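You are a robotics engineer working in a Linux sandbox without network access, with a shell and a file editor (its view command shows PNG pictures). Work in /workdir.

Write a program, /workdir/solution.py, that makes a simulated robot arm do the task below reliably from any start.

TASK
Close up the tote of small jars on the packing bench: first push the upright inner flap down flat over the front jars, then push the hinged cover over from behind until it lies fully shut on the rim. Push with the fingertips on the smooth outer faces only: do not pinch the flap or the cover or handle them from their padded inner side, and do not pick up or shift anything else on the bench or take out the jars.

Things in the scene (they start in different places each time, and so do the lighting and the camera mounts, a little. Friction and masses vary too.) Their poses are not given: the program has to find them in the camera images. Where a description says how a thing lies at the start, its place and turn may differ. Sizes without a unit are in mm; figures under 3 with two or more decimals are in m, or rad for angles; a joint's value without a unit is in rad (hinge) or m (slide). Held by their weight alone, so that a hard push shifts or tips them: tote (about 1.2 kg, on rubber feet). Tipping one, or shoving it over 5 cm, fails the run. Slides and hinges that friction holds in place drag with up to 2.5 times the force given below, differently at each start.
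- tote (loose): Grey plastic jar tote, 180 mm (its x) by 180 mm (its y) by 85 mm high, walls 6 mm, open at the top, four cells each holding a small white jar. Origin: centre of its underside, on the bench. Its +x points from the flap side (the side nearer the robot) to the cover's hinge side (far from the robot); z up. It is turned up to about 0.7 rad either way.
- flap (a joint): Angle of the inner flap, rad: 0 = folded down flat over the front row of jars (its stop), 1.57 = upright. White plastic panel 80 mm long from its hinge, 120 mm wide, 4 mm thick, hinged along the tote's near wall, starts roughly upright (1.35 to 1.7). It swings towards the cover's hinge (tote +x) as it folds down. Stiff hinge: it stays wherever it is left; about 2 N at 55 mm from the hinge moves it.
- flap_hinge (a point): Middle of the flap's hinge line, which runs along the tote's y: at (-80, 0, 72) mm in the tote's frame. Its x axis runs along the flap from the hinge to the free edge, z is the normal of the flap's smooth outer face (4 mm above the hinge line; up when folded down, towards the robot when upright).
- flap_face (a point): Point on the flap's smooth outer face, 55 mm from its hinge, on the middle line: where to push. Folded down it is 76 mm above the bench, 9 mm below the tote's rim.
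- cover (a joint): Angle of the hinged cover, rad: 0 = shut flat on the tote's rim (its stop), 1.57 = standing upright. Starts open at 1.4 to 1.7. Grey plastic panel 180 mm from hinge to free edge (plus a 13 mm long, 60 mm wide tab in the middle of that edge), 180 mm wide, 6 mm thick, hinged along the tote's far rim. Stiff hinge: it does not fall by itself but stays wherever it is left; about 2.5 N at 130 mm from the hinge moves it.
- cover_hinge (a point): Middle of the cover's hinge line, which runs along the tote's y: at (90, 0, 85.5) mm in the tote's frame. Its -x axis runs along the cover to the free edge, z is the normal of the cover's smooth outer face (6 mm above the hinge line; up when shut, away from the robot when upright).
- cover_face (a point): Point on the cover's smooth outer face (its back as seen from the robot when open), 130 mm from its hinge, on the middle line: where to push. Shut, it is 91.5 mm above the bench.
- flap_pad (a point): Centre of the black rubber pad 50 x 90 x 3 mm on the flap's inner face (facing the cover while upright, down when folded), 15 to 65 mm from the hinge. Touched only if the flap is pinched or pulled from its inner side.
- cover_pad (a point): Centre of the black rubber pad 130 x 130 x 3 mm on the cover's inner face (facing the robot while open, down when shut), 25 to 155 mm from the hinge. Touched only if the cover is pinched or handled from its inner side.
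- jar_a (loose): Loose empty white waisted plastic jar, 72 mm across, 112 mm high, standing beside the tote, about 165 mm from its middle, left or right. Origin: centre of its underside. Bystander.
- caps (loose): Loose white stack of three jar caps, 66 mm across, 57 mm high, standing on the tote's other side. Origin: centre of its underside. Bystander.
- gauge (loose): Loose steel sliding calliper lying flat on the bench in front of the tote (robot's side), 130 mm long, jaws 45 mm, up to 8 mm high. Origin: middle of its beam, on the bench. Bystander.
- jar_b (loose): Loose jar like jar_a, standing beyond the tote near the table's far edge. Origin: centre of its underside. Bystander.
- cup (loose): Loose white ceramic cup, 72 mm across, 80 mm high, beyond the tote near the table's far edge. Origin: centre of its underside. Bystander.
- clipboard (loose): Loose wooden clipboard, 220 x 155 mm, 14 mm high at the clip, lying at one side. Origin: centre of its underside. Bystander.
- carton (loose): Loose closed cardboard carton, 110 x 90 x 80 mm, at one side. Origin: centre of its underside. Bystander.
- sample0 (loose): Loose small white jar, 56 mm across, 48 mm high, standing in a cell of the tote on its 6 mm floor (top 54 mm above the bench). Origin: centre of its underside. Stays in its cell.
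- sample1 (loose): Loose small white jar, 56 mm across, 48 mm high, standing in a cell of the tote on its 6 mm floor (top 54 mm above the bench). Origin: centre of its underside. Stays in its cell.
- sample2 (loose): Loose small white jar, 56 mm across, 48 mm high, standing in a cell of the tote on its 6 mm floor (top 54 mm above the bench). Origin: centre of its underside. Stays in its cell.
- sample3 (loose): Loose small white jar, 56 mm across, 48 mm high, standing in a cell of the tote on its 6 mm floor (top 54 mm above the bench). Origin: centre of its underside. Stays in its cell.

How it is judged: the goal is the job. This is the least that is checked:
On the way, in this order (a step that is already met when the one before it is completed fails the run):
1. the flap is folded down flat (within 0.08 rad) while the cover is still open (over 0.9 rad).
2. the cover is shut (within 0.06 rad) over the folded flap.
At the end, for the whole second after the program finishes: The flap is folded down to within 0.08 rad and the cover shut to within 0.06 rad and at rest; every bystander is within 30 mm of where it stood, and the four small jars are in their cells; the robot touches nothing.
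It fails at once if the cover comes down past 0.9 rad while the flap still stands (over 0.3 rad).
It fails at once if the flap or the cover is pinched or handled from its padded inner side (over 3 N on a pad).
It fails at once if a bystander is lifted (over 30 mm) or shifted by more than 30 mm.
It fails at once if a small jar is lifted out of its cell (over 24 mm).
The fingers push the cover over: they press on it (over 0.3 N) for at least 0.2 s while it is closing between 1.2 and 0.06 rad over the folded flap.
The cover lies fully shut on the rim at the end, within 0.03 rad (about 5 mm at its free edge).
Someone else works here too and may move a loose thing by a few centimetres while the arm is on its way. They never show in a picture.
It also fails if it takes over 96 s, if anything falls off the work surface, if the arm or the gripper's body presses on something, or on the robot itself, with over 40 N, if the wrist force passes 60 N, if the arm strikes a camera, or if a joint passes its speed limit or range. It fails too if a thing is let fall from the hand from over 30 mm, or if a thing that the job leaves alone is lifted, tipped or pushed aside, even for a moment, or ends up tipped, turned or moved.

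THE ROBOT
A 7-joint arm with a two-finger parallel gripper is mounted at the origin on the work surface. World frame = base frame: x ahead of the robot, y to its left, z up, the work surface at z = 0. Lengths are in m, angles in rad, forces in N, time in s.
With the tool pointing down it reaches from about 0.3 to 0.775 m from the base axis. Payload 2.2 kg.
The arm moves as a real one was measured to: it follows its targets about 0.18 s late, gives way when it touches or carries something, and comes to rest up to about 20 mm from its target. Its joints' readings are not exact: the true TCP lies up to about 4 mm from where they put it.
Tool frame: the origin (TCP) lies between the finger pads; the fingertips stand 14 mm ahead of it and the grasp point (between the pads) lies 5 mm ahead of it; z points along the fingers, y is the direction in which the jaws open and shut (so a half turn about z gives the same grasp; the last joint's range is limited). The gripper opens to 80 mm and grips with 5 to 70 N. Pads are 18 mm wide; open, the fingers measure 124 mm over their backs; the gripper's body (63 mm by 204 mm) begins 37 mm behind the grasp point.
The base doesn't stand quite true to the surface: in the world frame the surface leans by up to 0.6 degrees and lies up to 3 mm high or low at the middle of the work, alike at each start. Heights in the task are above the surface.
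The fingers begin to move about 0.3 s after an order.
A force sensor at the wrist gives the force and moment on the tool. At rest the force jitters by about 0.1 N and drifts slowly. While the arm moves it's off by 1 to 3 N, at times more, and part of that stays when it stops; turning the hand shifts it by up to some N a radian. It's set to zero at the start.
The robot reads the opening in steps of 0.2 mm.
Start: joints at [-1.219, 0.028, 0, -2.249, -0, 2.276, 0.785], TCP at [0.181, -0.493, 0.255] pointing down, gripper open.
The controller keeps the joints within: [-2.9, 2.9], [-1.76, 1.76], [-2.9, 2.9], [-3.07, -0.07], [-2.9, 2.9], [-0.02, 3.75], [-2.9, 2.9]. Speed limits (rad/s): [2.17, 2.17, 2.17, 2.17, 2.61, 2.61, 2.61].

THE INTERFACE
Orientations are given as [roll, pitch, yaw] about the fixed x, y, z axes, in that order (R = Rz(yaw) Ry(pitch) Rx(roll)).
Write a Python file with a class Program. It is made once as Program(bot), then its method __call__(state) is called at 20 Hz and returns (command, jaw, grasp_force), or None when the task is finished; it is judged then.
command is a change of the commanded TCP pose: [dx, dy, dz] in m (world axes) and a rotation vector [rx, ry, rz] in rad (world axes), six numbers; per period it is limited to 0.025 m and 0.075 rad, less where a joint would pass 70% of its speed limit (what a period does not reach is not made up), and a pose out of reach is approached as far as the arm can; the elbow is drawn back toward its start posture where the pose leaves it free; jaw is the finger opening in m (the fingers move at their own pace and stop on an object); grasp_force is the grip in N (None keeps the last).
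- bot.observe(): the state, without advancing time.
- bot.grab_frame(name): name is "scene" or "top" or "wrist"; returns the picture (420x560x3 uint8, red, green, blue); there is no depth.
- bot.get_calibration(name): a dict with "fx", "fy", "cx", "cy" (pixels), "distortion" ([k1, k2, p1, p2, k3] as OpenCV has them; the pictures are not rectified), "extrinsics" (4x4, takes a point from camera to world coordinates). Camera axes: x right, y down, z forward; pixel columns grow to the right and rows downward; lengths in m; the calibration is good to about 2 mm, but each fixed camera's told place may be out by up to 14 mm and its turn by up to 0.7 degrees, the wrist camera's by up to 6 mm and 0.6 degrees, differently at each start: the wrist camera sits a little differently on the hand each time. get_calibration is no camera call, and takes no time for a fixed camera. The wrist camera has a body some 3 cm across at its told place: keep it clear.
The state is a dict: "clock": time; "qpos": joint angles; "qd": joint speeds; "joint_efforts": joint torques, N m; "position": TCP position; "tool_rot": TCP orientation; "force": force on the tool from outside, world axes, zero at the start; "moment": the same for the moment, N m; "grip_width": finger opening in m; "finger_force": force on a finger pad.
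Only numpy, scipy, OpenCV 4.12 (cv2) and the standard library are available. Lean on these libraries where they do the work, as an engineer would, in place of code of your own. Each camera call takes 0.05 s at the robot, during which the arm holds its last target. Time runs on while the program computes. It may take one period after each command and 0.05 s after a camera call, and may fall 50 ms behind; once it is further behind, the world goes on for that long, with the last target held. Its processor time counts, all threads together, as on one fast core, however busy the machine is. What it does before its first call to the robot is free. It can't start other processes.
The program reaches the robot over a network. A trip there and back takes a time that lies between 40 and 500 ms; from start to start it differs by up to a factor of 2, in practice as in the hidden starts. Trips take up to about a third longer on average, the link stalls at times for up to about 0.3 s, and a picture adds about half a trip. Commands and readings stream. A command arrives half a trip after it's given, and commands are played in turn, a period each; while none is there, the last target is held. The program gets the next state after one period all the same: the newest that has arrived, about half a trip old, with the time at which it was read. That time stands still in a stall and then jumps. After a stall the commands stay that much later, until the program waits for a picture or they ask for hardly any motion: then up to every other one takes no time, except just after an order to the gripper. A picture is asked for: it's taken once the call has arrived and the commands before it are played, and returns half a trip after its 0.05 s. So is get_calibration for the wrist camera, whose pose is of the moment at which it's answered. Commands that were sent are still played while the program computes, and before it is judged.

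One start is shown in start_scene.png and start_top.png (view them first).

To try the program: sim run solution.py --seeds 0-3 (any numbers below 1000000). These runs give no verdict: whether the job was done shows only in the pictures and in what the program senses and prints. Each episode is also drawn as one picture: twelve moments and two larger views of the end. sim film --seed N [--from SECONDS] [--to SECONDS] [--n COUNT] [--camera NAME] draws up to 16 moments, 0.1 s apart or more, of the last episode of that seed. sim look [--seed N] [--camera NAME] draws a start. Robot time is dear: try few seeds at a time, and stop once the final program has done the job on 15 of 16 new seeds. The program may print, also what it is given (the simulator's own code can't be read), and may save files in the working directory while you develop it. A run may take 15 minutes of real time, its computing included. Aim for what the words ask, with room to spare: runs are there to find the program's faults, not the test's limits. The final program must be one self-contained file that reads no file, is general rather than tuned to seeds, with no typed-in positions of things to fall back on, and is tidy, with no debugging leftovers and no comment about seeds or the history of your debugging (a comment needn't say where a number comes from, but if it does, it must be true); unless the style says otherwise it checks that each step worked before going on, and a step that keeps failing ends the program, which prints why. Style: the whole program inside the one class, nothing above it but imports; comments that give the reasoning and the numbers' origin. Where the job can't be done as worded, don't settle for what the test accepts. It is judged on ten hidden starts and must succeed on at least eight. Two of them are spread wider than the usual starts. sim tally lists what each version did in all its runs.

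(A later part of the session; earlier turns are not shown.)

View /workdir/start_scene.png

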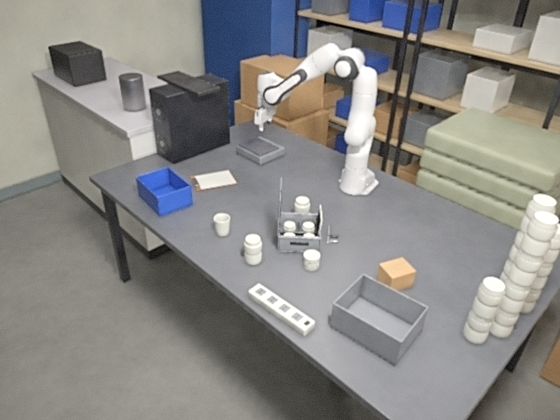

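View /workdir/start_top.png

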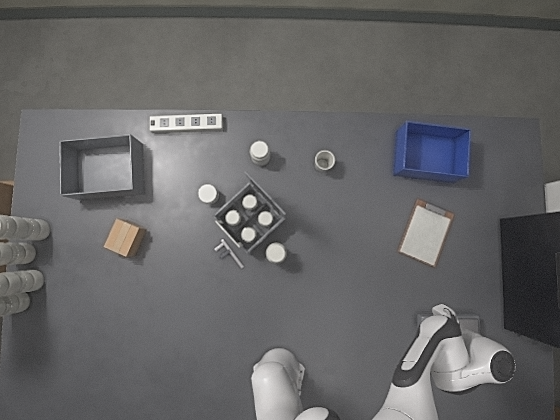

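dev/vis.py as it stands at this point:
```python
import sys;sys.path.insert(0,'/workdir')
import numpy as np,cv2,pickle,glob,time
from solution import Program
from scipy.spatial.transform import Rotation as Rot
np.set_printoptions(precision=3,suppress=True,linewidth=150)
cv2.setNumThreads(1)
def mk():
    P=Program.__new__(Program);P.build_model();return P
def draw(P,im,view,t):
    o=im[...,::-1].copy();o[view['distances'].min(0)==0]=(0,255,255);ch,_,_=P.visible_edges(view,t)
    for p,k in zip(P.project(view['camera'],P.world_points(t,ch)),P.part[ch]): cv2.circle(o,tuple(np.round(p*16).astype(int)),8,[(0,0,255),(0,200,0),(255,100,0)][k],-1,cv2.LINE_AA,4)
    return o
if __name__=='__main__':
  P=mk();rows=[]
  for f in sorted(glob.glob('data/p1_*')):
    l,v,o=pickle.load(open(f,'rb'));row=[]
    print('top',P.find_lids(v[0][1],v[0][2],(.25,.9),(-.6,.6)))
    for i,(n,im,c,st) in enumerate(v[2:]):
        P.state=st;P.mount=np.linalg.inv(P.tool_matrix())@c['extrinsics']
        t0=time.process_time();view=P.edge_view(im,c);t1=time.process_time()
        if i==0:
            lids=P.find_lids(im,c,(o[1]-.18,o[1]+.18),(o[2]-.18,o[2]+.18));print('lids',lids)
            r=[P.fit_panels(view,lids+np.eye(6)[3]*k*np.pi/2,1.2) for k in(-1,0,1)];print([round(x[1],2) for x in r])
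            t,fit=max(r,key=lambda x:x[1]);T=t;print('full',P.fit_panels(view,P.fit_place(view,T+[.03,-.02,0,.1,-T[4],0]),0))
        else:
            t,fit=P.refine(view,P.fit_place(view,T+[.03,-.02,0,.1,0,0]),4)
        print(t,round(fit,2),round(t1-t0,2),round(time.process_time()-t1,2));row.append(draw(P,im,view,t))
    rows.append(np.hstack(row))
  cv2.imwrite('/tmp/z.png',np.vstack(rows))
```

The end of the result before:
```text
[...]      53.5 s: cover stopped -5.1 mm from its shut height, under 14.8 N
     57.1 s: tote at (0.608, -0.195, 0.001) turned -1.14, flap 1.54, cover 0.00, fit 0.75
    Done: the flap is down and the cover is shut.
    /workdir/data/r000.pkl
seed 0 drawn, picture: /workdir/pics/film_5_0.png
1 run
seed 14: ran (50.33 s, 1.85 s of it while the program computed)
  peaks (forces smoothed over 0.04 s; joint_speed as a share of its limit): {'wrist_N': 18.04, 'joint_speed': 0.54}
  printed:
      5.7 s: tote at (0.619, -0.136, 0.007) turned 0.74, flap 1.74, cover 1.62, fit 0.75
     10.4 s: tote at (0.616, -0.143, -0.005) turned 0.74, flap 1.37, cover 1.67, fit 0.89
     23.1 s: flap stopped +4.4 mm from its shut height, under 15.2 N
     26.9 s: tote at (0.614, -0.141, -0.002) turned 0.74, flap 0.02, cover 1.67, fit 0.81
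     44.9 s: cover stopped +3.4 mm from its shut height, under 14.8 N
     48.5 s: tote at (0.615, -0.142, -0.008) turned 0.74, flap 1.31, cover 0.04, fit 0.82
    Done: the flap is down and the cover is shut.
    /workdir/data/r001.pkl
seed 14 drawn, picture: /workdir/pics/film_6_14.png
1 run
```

```bash
cd /workdir; cat > dev/show.py <<'E'
import sys;sys.path.insert(0,'/workdir');sys.path.insert(0,'/workdir/dev')
from vis import *
P=mk();rows=[]
for f in sys.argv[1:]:
    d=pickle.load(open(f'data/r{int(f):03d}.pkl','rb'));P.mount=d['mount'];row=[]
    for v in d['views']:
        view=P.edge_view(v['im'],v['cam']);fit,t=max(v['fits'],key=lambda x:x[0])
        print(f,round(v['t'],1),t,np.array([x[0] for x in v['fits']]))
        o=v['im'][...,::-1].copy();ch,_,_=P.visible_edges(view,t)
        for p,k in zip(P.project(view['camera'],P.world_points(t,ch)),P.part[ch]): cv2.circle(o,tuple(np.round(p*16).astype(int)),6,[(0,0,255),(0,200,0),(255,100,0)][k],-1,cv2.LINE_AA,4)
        row.append(o[:360,100:460])
    rows.append(row)
n=max(map(len,rows));cv2.imwrite('/tmp/z.png',np.vstack([np.hstack(r+[r[0]*0]*(n-len(r))) for r in rows]))
E
cat > dev/trace.py <<'E'
import sys,pickle,numpy as np
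np.set_printoptions(precision=1,suppress=True,linewidth=170,floatmode='fixed')
from scipy.spatial.transform import Rotation as Rot
d=pickle.load(open(f'data/r{int(sys.argv[1]):03d}.pkl','rb'));a,b,n=float(sys.argv[2]),float(sys.argv[3]),int(sys.argv[4])
for st,p,bias,r,t in d['log'][::n]:
    if a<st['clock']<b:
        T=Rot.from_euler('z',-t[3]);R=Rot.from_euler('xyz',st['tool_rot']);tip=T.apply(st['position']+R.apply([0,0,.014])-t[:3])*1000
        print('%.1f'%st['clock'],'tip',tip,'err',T.apply(st['position']-p)*1000,'bias',T.apply(bias)*1000,'F',T.apply(st['force']),'lean %.2f'%-st['tool_rot'][1],'rf %.0f rc %.0f'%(np.hypot(tip[0]+80,tip[2]-72),np.hypot(tip[0]-90,tip[2]-85.5)))
E
python3 dev/show.py 0 1; python3 dev/trace.py 1 13 25 6;  python3 dev/trace.py 1 30 46 6
```

View /tmp/z.png

View /workdir/pics/film_6_14.png

```text
0 5.8 [ 0.601 -0.2   -0.    -1.136  1.697  1.632] [0.859 0.312 0.427]
0 10.8 [ 0.608 -0.195  0.007 -1.152  1.364  1.624] [0.811 0.425 0.302]
0 13.7 [ 0.601 -0.181  0.005 -1.132  1.364  1.624] [0.646]
0 16.2 [ 0.609 -0.195  0.006 -1.152  0.372  1.605] [0.708]
0 34.4 [ 0.609 -0.195  0.006 -1.147 -0.17   1.605] [0.779]
0 38.1 [ 0.606 -0.196  0.001 -1.165 -0.17   1.605] [0.78]
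0 57.1 [ 0.608 -0.195  0.001 -1.143  1.537  0.004] [0.75]
1 5.7 [ 0.619 -0.136  0.007  0.743  1.739  1.625] [0.267 0.275 0.755]
1 10.4 [ 0.616 -0.143 -0.005  0.743  1.369  1.668] [0.354 0.37  0.887]
1 13.5 [ 0.611 -0.148  0.001  0.743  1.369  1.668] [0.697]
1 26.9 [ 0.614 -0.141 -0.002  0.736  0.017  1.667] [0.813]
1 30.9 [ 0.612 -0.141  0.002  0.695  0.017  1.667] [0.765]
1 48.5 [ 0.615 -0.142 -0.008  0.737  1.306  0.042] [0.815]
13.8 tip [-124.8   -3.2  178.8] err [ 0.5 -0.4  0.4] bias [-0.0  0.0 -0.0] F [1.0 0.3 0.1] lean 0.30 rf 116 rc 234
14.1 tip [-124.7   -3.2  178.8] err [ 2.1 -3.6  3.3] bias [-0.1  0.1 -0.1] F [1.1 0.3 0.1] lean 0.30 rf 116 rc 234
14.4 tip [-124.9   -4.3  177.7] err [-1.2 -4.5 22.4] bias [-0.2  0.2 -0.1] F [ 1.4 -0.2 -0.1] lean 0.30 rf 115 rc 234
14.7 tip [-125.3   -0.6  169.1] err [-4.6 -0.6 34.0] bias [-0.3  0.5  0.1] F [ 0.6 -0.0  0.4] lean 0.30 rf 107 rc 231
15.0 tip [-123.2    1.6  152.3] err [-4.2  1.6 28.5] bias [-0.4  0.3  0.2] F [0.5 0.2 0.5] lean 0.30 rf 91 rc 223
15.6 tip [-120.7    3.3  124.3] err [-1.7  3.3  1.6] bias [-0.4  0.2  0.2] F [ 0.9 -0.3  0.2] lean 0.30 rf 66 rc 214
15.9 tip [-120.6    3.2  124.4] err [-3.1  3.2  1.4] bias [-0.2 -0.2  0.0] F [ 0.8 -0.1  0.2] lean 0.30 rf 66 rc 214
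16.1 tip [-120.3    3.1  124.6] err [-12.4   3.2   0.2] bias [ 0.2 -0.8 -0.4] F [0.9 0.1 0.2] lean 0.30 rf 66 rc 214
16.5 tip [-118.0    3.6  125.0] err [-24.4   3.6  -2.7] bias [ 0.4 -1.5 -0.8] F [ 0.9 -0.4  0.1] lean 0.30 rf 65 rc 212
16.8 tip [-113.5    5.0  125.6] err [-34.5   5.0  -3.9] bias [ 0.5 -2.4 -1.2] F [ 0.7 -0.2  0.2] lean 0.30 rf 63 rc 207
17.1 tip [-101.2    5.2  128.6] err [-36.9   5.3   1.3] bias [ 0.5 -3.6 -1.7] F [0.7 0.3 0.3] lean 0.31 rf 60 rc 196
17.4 tip [-89.1   4.4 130.7] err [-38.4   4.4   9.4] bias [ 0.6 -4.6 -2.2] F [-2.9  1.8  1.9] lean 0.32 rf 59 rc 185
17.7 tip [-80.7   4.5 131.3] err [-41.5   4.5  19.1] bias [ 0.6 -5.5 -2.6] F [-3.5  2.4  3.3] lean 0.33 rf 59 rc 177
17.9 tip [-66.3   4.2 129.1] err [-36.1   4.2  28.6] bias [ 0.5 -6.4 -2.9] F [-2.3  2.6  4.4] lean 0.34 rf 59 rc 162
18.3 tip [-49.7   3.4 120.9] err [-24.7   3.4  31.5] bias [ 0.5 -7.2 -3.0] F [-1.1  2.7  4.8] lean 0.35 rf 58 rc 144
18.5 tip [-38.9   2.8 111.1] err [-15.1   2.8  25.5] bias [ 0.6 -7.7 -2.9] F [0.5 2.4 4.8] lean 0.36 rf 57 rc 131
18.8 tip [-29.7   2.9  97.8] err [-6.0  2.9 14.0] bias [ 0.6 -7.7 -2.9] F [0.4 2.7 4.9] lean 0.36 rf 57 rc 120
19.2 tip [-26.9   2.7  90.9] err [-3.3  2.7  8.9] bias [ 0.6 -7.7 -2.9] F [0.1 3.1 4.9] lean 0.37 rf 56 rc 117
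19.4 tip [-26.6   2.7  89.7] err [-3.0  2.6  9.4] bias [ 0.6 -7.7 -2.9] F [0.5 3.1 5.1] lean 0.37 rf 56 rc 117
19.8 tip [-26.2   2.6  88.1] err [-2.6  2.6  9.6] bias [ 0.6 -7.7 -2.9] F [0.4 3.1 4.9] lean 0.37 rf 56 rc 116
20.1 tip [-25.8   2.6  86.5] err [-2.3  2.6  9.8] bias [ 0.6 -7.7 -2.9] F [0.6 3.2 4.9] lean 0.37 rf 56 rc 116
20.3 tip [-25.6   2.6  85.0] err [-2.1  2.6 10.1] bias [ 0.6 -7.7 -2.9] F [0.5 3.1 4.7] lean 0.38 rf 56 rc 116
20.6 tip [-25.5   2.5  84.4] err [-2.0  2.5 11.3] bias [ 0.6 -7.7 -2.9] F [-0.3  3.8  6.4] lean 0.38 rf 56 rc 115
20.9 tip [-25.4   2.5  84.3] err [-2.0  2.5 13.0] bias [ 0.6 -7.7 -2.9] F [-0.7  4.7  7.4] lean 0.38 rf 56 rc 115
21.2 tip [-25.4   2.5  84.3] err [-2.0  2.4 14.7] bias [ 0.6 -7.7 -2.9] F [-1.1  5.2  8.6] lean 0.38 rf 56 rc 115
21.6 tip [-25.4   2.4  84.1] err [-2.0  2.4 16.4] bias [ 0.6 -7.7 -2.9] F [-1.8  5.8 10.0] lean 0.38 rf 56 rc 115
21.9 tip [-25.4   2.4  84.0] err [-1.9  2.3 18.1] bias [ 0.6 -7.7 -2.9] F [-2.1  6.4 11.3] lean 0.38 rf 56 rc 115
22.1 tip [-25.3   2.4  84.0] err [-1.9  2.3 19.8] bias [ 0.6 -7.7 -2.9] F [-2.3  7.1 12.1] lean 0.39 rf 56 rc 115
22.9 tip [-25.3   2.4  83.8] err [-1.9  2.3 20.6] bias [ 0.6 -7.7 -2.9] F [-3.4  8.7 15.3] lean 0.39 rf 56 rc 115
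23.2 tip [-25.3   2.4  83.8] err [-1.9  2.3 17.2] bias [ 0.6 -7.7 -2.9] F [-3.4  8.7 15.2] lean 0.39 rf 56 rc 115
23.5 tip [-25.3   2.4  83.9] err [-1.9  2.3  2.3] bias [ 0.6 -7.7 -2.9] F [-3.3  8.7 14.6] lean 0.39 rf 56 rc 115
23.8 tip [-25.2   2.3  84.1] err [ -1.8   2.2 -14.2] bias [ 0.6 -7.7 -2.9] F [-3.0  8.0 11.5] lean 0.39 rf 56 rc 115
24.1 tip [-24.7   0.6  85.7] err [ -1.2   0.6 -18.6] bias [ 0.6 -7.7 -2.9] F [ 1.4  0.2 -0.2] lean 0.38 rf 57 rc 115
24.4 tip [-23.3  -6.0  92.5] err [  4.7  -5.9 -40.3] bias [ 0.6 -7.7 -2.9] F [ 0.8 -0.1  0.1] lean 0.39 rf 60 rc 114
24.7 tip [-22.8  -8.8 101.3] err [ 14.7  -8.5 -91.5] bias [ 0.6 -7.7 -2.9] F [ 1.2  0.2 -0.7] lean 0.39 rf 64 rc 114
30.1 tip [142.2  -0.2 306.6] err [-1.7 -0.3  2.2] bias [0.0 0.0 0.0] F [ 0.7 -0.0 -0.3] lean -0.27 rf 323 rc 227
30.4 tip [141.7  -0.7 306.4] err [-2.2 -0.7  2.0] bias [0.0 0.0 0.0] F [ 0.4  0.2 -0.3] lean -0.27 rf 323 rc 227
31.2 tip [141.5  -0.5 306.5] err [-2.0 -0.4  1.8] bias [ 0.0 -0.0 -0.0] F [ 0.8 -0.0 -0.0] lean -0.28 rf 323 rc 227
31.5 tip [141.8  -0.1 306.4] err [-0.8 -0.1 18.7] bias [ 0.1 -0.1 -0.1] F [ 0.5 -0.1  0.2] lean -0.27 rf 323 rc 227
31.8 tip [142.9   1.3 303.9] err [ 1.7  1.2 36.3] bias [ 0.1 -0.3 -0.1] F [ 1.0 -0.1  0.1] lean -0.27 rf 322 rc 225
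32.1 tip [142.5   1.5 284.4] err [ 2.9  1.3 31.7] bias [ 0.1 -0.6 -0.1] F [ 0.5 -0.0 -0.3] lean -0.30 rf 308 rc 206
32.7 tip [140.4   1.6 252.8] err [1.7 1.3 3.3] bias [-0.0 -0.8 -0.1] F [ 0.6  0.0 -0.3] lean -0.35 rf 285 rc 175
33.0 tip [140.0   1.3 251.4] err [1.5 1.0 1.8] bias [-0.1 -0.8 -0.1] F [ 0.7 -0.4 -0.3] lean -0.35 rf 284 rc 173
33.3 tip [139.6   0.9 251.7] err [7.9 0.6 1.4] bias [-0.3 -1.0 -0.6] F [ 0.6 -0.2 -0.6] lean -0.35 rf 284 rc 173
33.6 tip [139.4  -0.2 251.5] err [21.8 -0.3 -0.3] bias [-0.6 -1.1 -1.0] F [ 0.2  0.1 -0.4] lean -0.35 rf 283 rc 173
33.9 tip [133.6  -4.0 246.6] err [30.9 -4.1 -6.4] bias [-0.6 -0.5 -0.7] F [ 0.2 -0.4 -0.4] lean -0.35 rf 276 rc 167
34.2 tip [122.1  -4.4 249.4] err [34.3 -4.4 -2.4] bias [-0.7  0.4 -0.1] F [ 4.5 -0.7 -1.9] lean -0.35 rf 269 rc 167
34.5 tip [114.4  -4.4 249.8] err [41.0 -4.3  1.0] bias [-0.6  1.3  0.3] F [ 5.0 -1.7 -0.2] lean -0.33 rf 263 rc 166
34.8 tip [ 99.9  -4.8 250.1] err [40.7 -4.6  5.4] bias [-0.4  2.3  0.9] F [ 4.4 -1.9  0.1] lean -0.32 rf 253 rc 165
35.1 tip [ 85.8  -5.1 249.0] err [40.3 -4.9  9.8] bias [-0.4  3.3  1.4] F [ 4.4 -1.5  0.7] lean -0.31 rf 243 rc 164
35.4 tip [ 70.6  -5.3 246.5] err [38.2 -5.1 14.1] bias [-0.4  4.3  1.8] F [ 4.5 -2.3  1.6] lean -0.29 rf 231 rc 162
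35.7 tip [ 56.1  -5.6 242.6] err [36.1 -5.3 18.1] bias [-0.5  5.4  1.9] F [ 4.7 -3.4  2.9] lean -0.27 rf 218 rc 161
36.0 tip [ 42.7  -5.8 237.6] err [34.4 -5.5 22.2] bias [-0.5  6.6  1.9] F [ 3.3 -3.2  2.5] lean -0.25 rf 206 rc 159
36.3 tip [ 28.7  -5.0 230.3] err [31.0 -4.7 25.1] bias [-0.6  7.7  1.8] F [ 3.2 -3.0  3.2] lean -0.23 rf 192 rc 157
36.6 tip [ 15.5  -3.7 221.2] err [27.6 -3.5 27.3] bias [-0.5  8.5  1.7] F [ 2.6 -2.7  4.0] lean -0.21 rf 177 rc 155
36.9 tip [  4.8  -2.6 212.0] err [25.3 -2.4 30.2] bias [-0.4  9.1  1.7] F [ 2.1 -2.2  3.6] lean -0.19 rf 164 rc 153
37.2 tip [ -7.0  -1.8 199.9] err [20.8 -1.6 31.2] bias [-0.3  9.5  1.6] F [ 1.4 -3.0  4.0] lean -0.17 rf 147 rc 150
37.5 tip [-17.5  -1.1 186.7] err [16.2 -0.9 31.6] bias [-0.2  9.7  1.6] F [ 0.8 -2.0  4.3] lean -0.15 rf 131 rc 148
37.8 tip [-25.4  -0.3 173.6] err [12.5 -0.1 32.8] bias [-0.0  9.8  1.6] F [ 0.7 -2.2  3.8] lean -0.13 rf 115 rc 145
38.1 tip [-31.7   1.1 161.0] err [ 9.0  1.2 34.8] bias [0.2 9.7 1.6] F [ 1.1 -2.7  3.4] lean -0.11 rf 101 rc 143
38.4 tip [-35.8   3.2 150.1] err [ 6.0  3.4 38.8] bias [0.5 9.2 1.6] F [ 0.5 -2.8  3.3] lean -0.09 rf 90 rc 141
38.7 tip [-40.1   4.2 136.1] err [ 1.4  4.4 34.6] bias [0.8 8.4 1.5] F [ 0.0 -2.9  3.9] lean -0.06 rf 76 rc 140
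39.0 tip [-43.1   4.7 121.6] err [-1.8  4.8 22.5] bias [1.0 7.9 1.4] F [-1.5 -1.9  3.0] lean -0.05 rf 62 rc 138
39.3 tip [-43.9   5.0 112.4] err [-2.7  5.0 15.0] bias [1.0 7.9 1.4] F [-1.3 -1.3  3.4] lean -0.04 rf 54 rc 137
39.6 tip [-43.7   5.2 110.5] err [-2.5  5.2 15.0] bias [1.0 7.9 1.4] F [-1.3 -1.4  3.5] lean -0.03 rf 53 rc 136
39.9 tip [-43.6   5.2 109.1] err [-2.5  5.3 15.4] bias [1.0 7.9 1.4] F [-1.5 -1.3  3.2] lean -0.03 rf 52 rc 136
40.2 tip [-43.6   5.3 107.2] err [-2.5  5.3 15.3] bias [1.0 7.9 1.4] F [-1.7 -1.2  3.0] lean -0.03 rf 51 rc 135
40.5 tip [-43.7   5.3 105.2] err [-2.6  5.3 15.1] bias [1.0 7.9 1.4] F [-1.5 -0.9  3.3] lean -0.03 rf 49 rc 135
40.8 tip [-43.8   5.4 103.3] err [-2.7  5.3 15.0] bias [1.0 7.9 1.4] F [-1.7 -1.3  3.2] lean -0.03 rf 48 rc 135
41.1 tip [-43.9   5.4 101.6] err [-2.8  5.3 15.1] bias [1.0 7.9 1.4] F [-1.5 -0.8  3.4] lean -0.03 rf 47 rc 135
41.4 tip [-44.0   5.3  99.7] err [-3.0  5.3 14.9] bias [1.0 7.9 1.4] F [-1.9 -1.0  2.7] lean -0.03 rf 45 rc 135
41.7 tip [-44.1   5.4  97.9] err [-3.0  5.3 15.0] bias [1.0 7.9 1.4] F [-1.9 -1.3  3.1] lean -0.03 rf 44 rc 135
42.0 tip [-44.2   5.4  96.0] err [-3.1  5.3 14.9] bias [1.0 7.9 1.4] F [-2.0 -1.0  3.2] lean -0.03 rf 43 rc 135
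42.3 tip [-44.2   5.3  95.3] err [-3.1  5.3 15.9] bias [1.0 7.9 1.4] F [-2.6  0.0  5.2] lean -0.03 rf 43 rc 135
42.6 tip [-44.2   5.3  95.2] err [-3.1  5.3 17.7] bias [1.0 7.9 1.4] F [-2.6 -0.1  5.7] lean -0.03 rf 43 rc 135
42.9 tip [-44.2   5.3  95.2] err [-3.2  5.3 19.5] bias [1.0 7.9 1.4] F [-3.0  0.3  7.0] lean -0.03 rf 43 rc 135
43.2 tip [-44.2   5.3  95.1] err [-3.2  5.3 21.2] bias [1.0 7.9 1.4] F [-3.4  0.9  8.3] lean -0.03 rf 43 rc 135
43.5 tip [-44.2   5.4  95.0] err [-3.2  5.3 22.9] bias [1.0 7.9 1.4] F [-3.6  1.4  9.9] lean -0.03 rf 43 rc 135
43.8 tip [-44.2   5.4  95.0] err [-3.2  5.3 24.7] bias [1.0 7.9 1.4] F [-4.0  1.8 11.2] lean -0.03 rf 43 rc 135
44.0 tip [-44.2   5.4  94.9] err [-3.2  5.3 26.4] bias [1.0 7.9 1.4] F [-4.2  2.3 12.3] lean -0.03 rf 42 rc 135
44.7 tip [-44.2   5.4  94.9] err [-3.2  5.3 26.3] bias [1.0 7.9 1.4] F [-4.7  3.2 14.5] lean -0.03 rf 42 rc 135
45.0 tip [-44.2   5.4  94.9] err [-3.2  5.3 23.0] bias [1.0 7.9 1.4] F [-4.8  3.2 14.6] lean -0.03 rf 42 rc 135
45.3 tip [-44.2   5.4  94.9] err [-3.2  5.3  8.0] bias [1.0 7.9 1.4] F [-4.6  3.3 14.7] lean -0.03 rf 42 rc 135
45.6 tip [-44.2   5.3  95.1] err [-3.1  5.3 -8.5] bias [1.0 7.9 1.4] F [-4.1  2.2  9.8] lean -0.03 rf 43 rc 135
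45.9 tip [-42.3   6.2  95.6] err [ -1.2   6.2 -14.0] bias [1.0 7.9 1.4] F [ 0.9 -0.5 -0.2] lean -0.03 rf 44 rc 133
```

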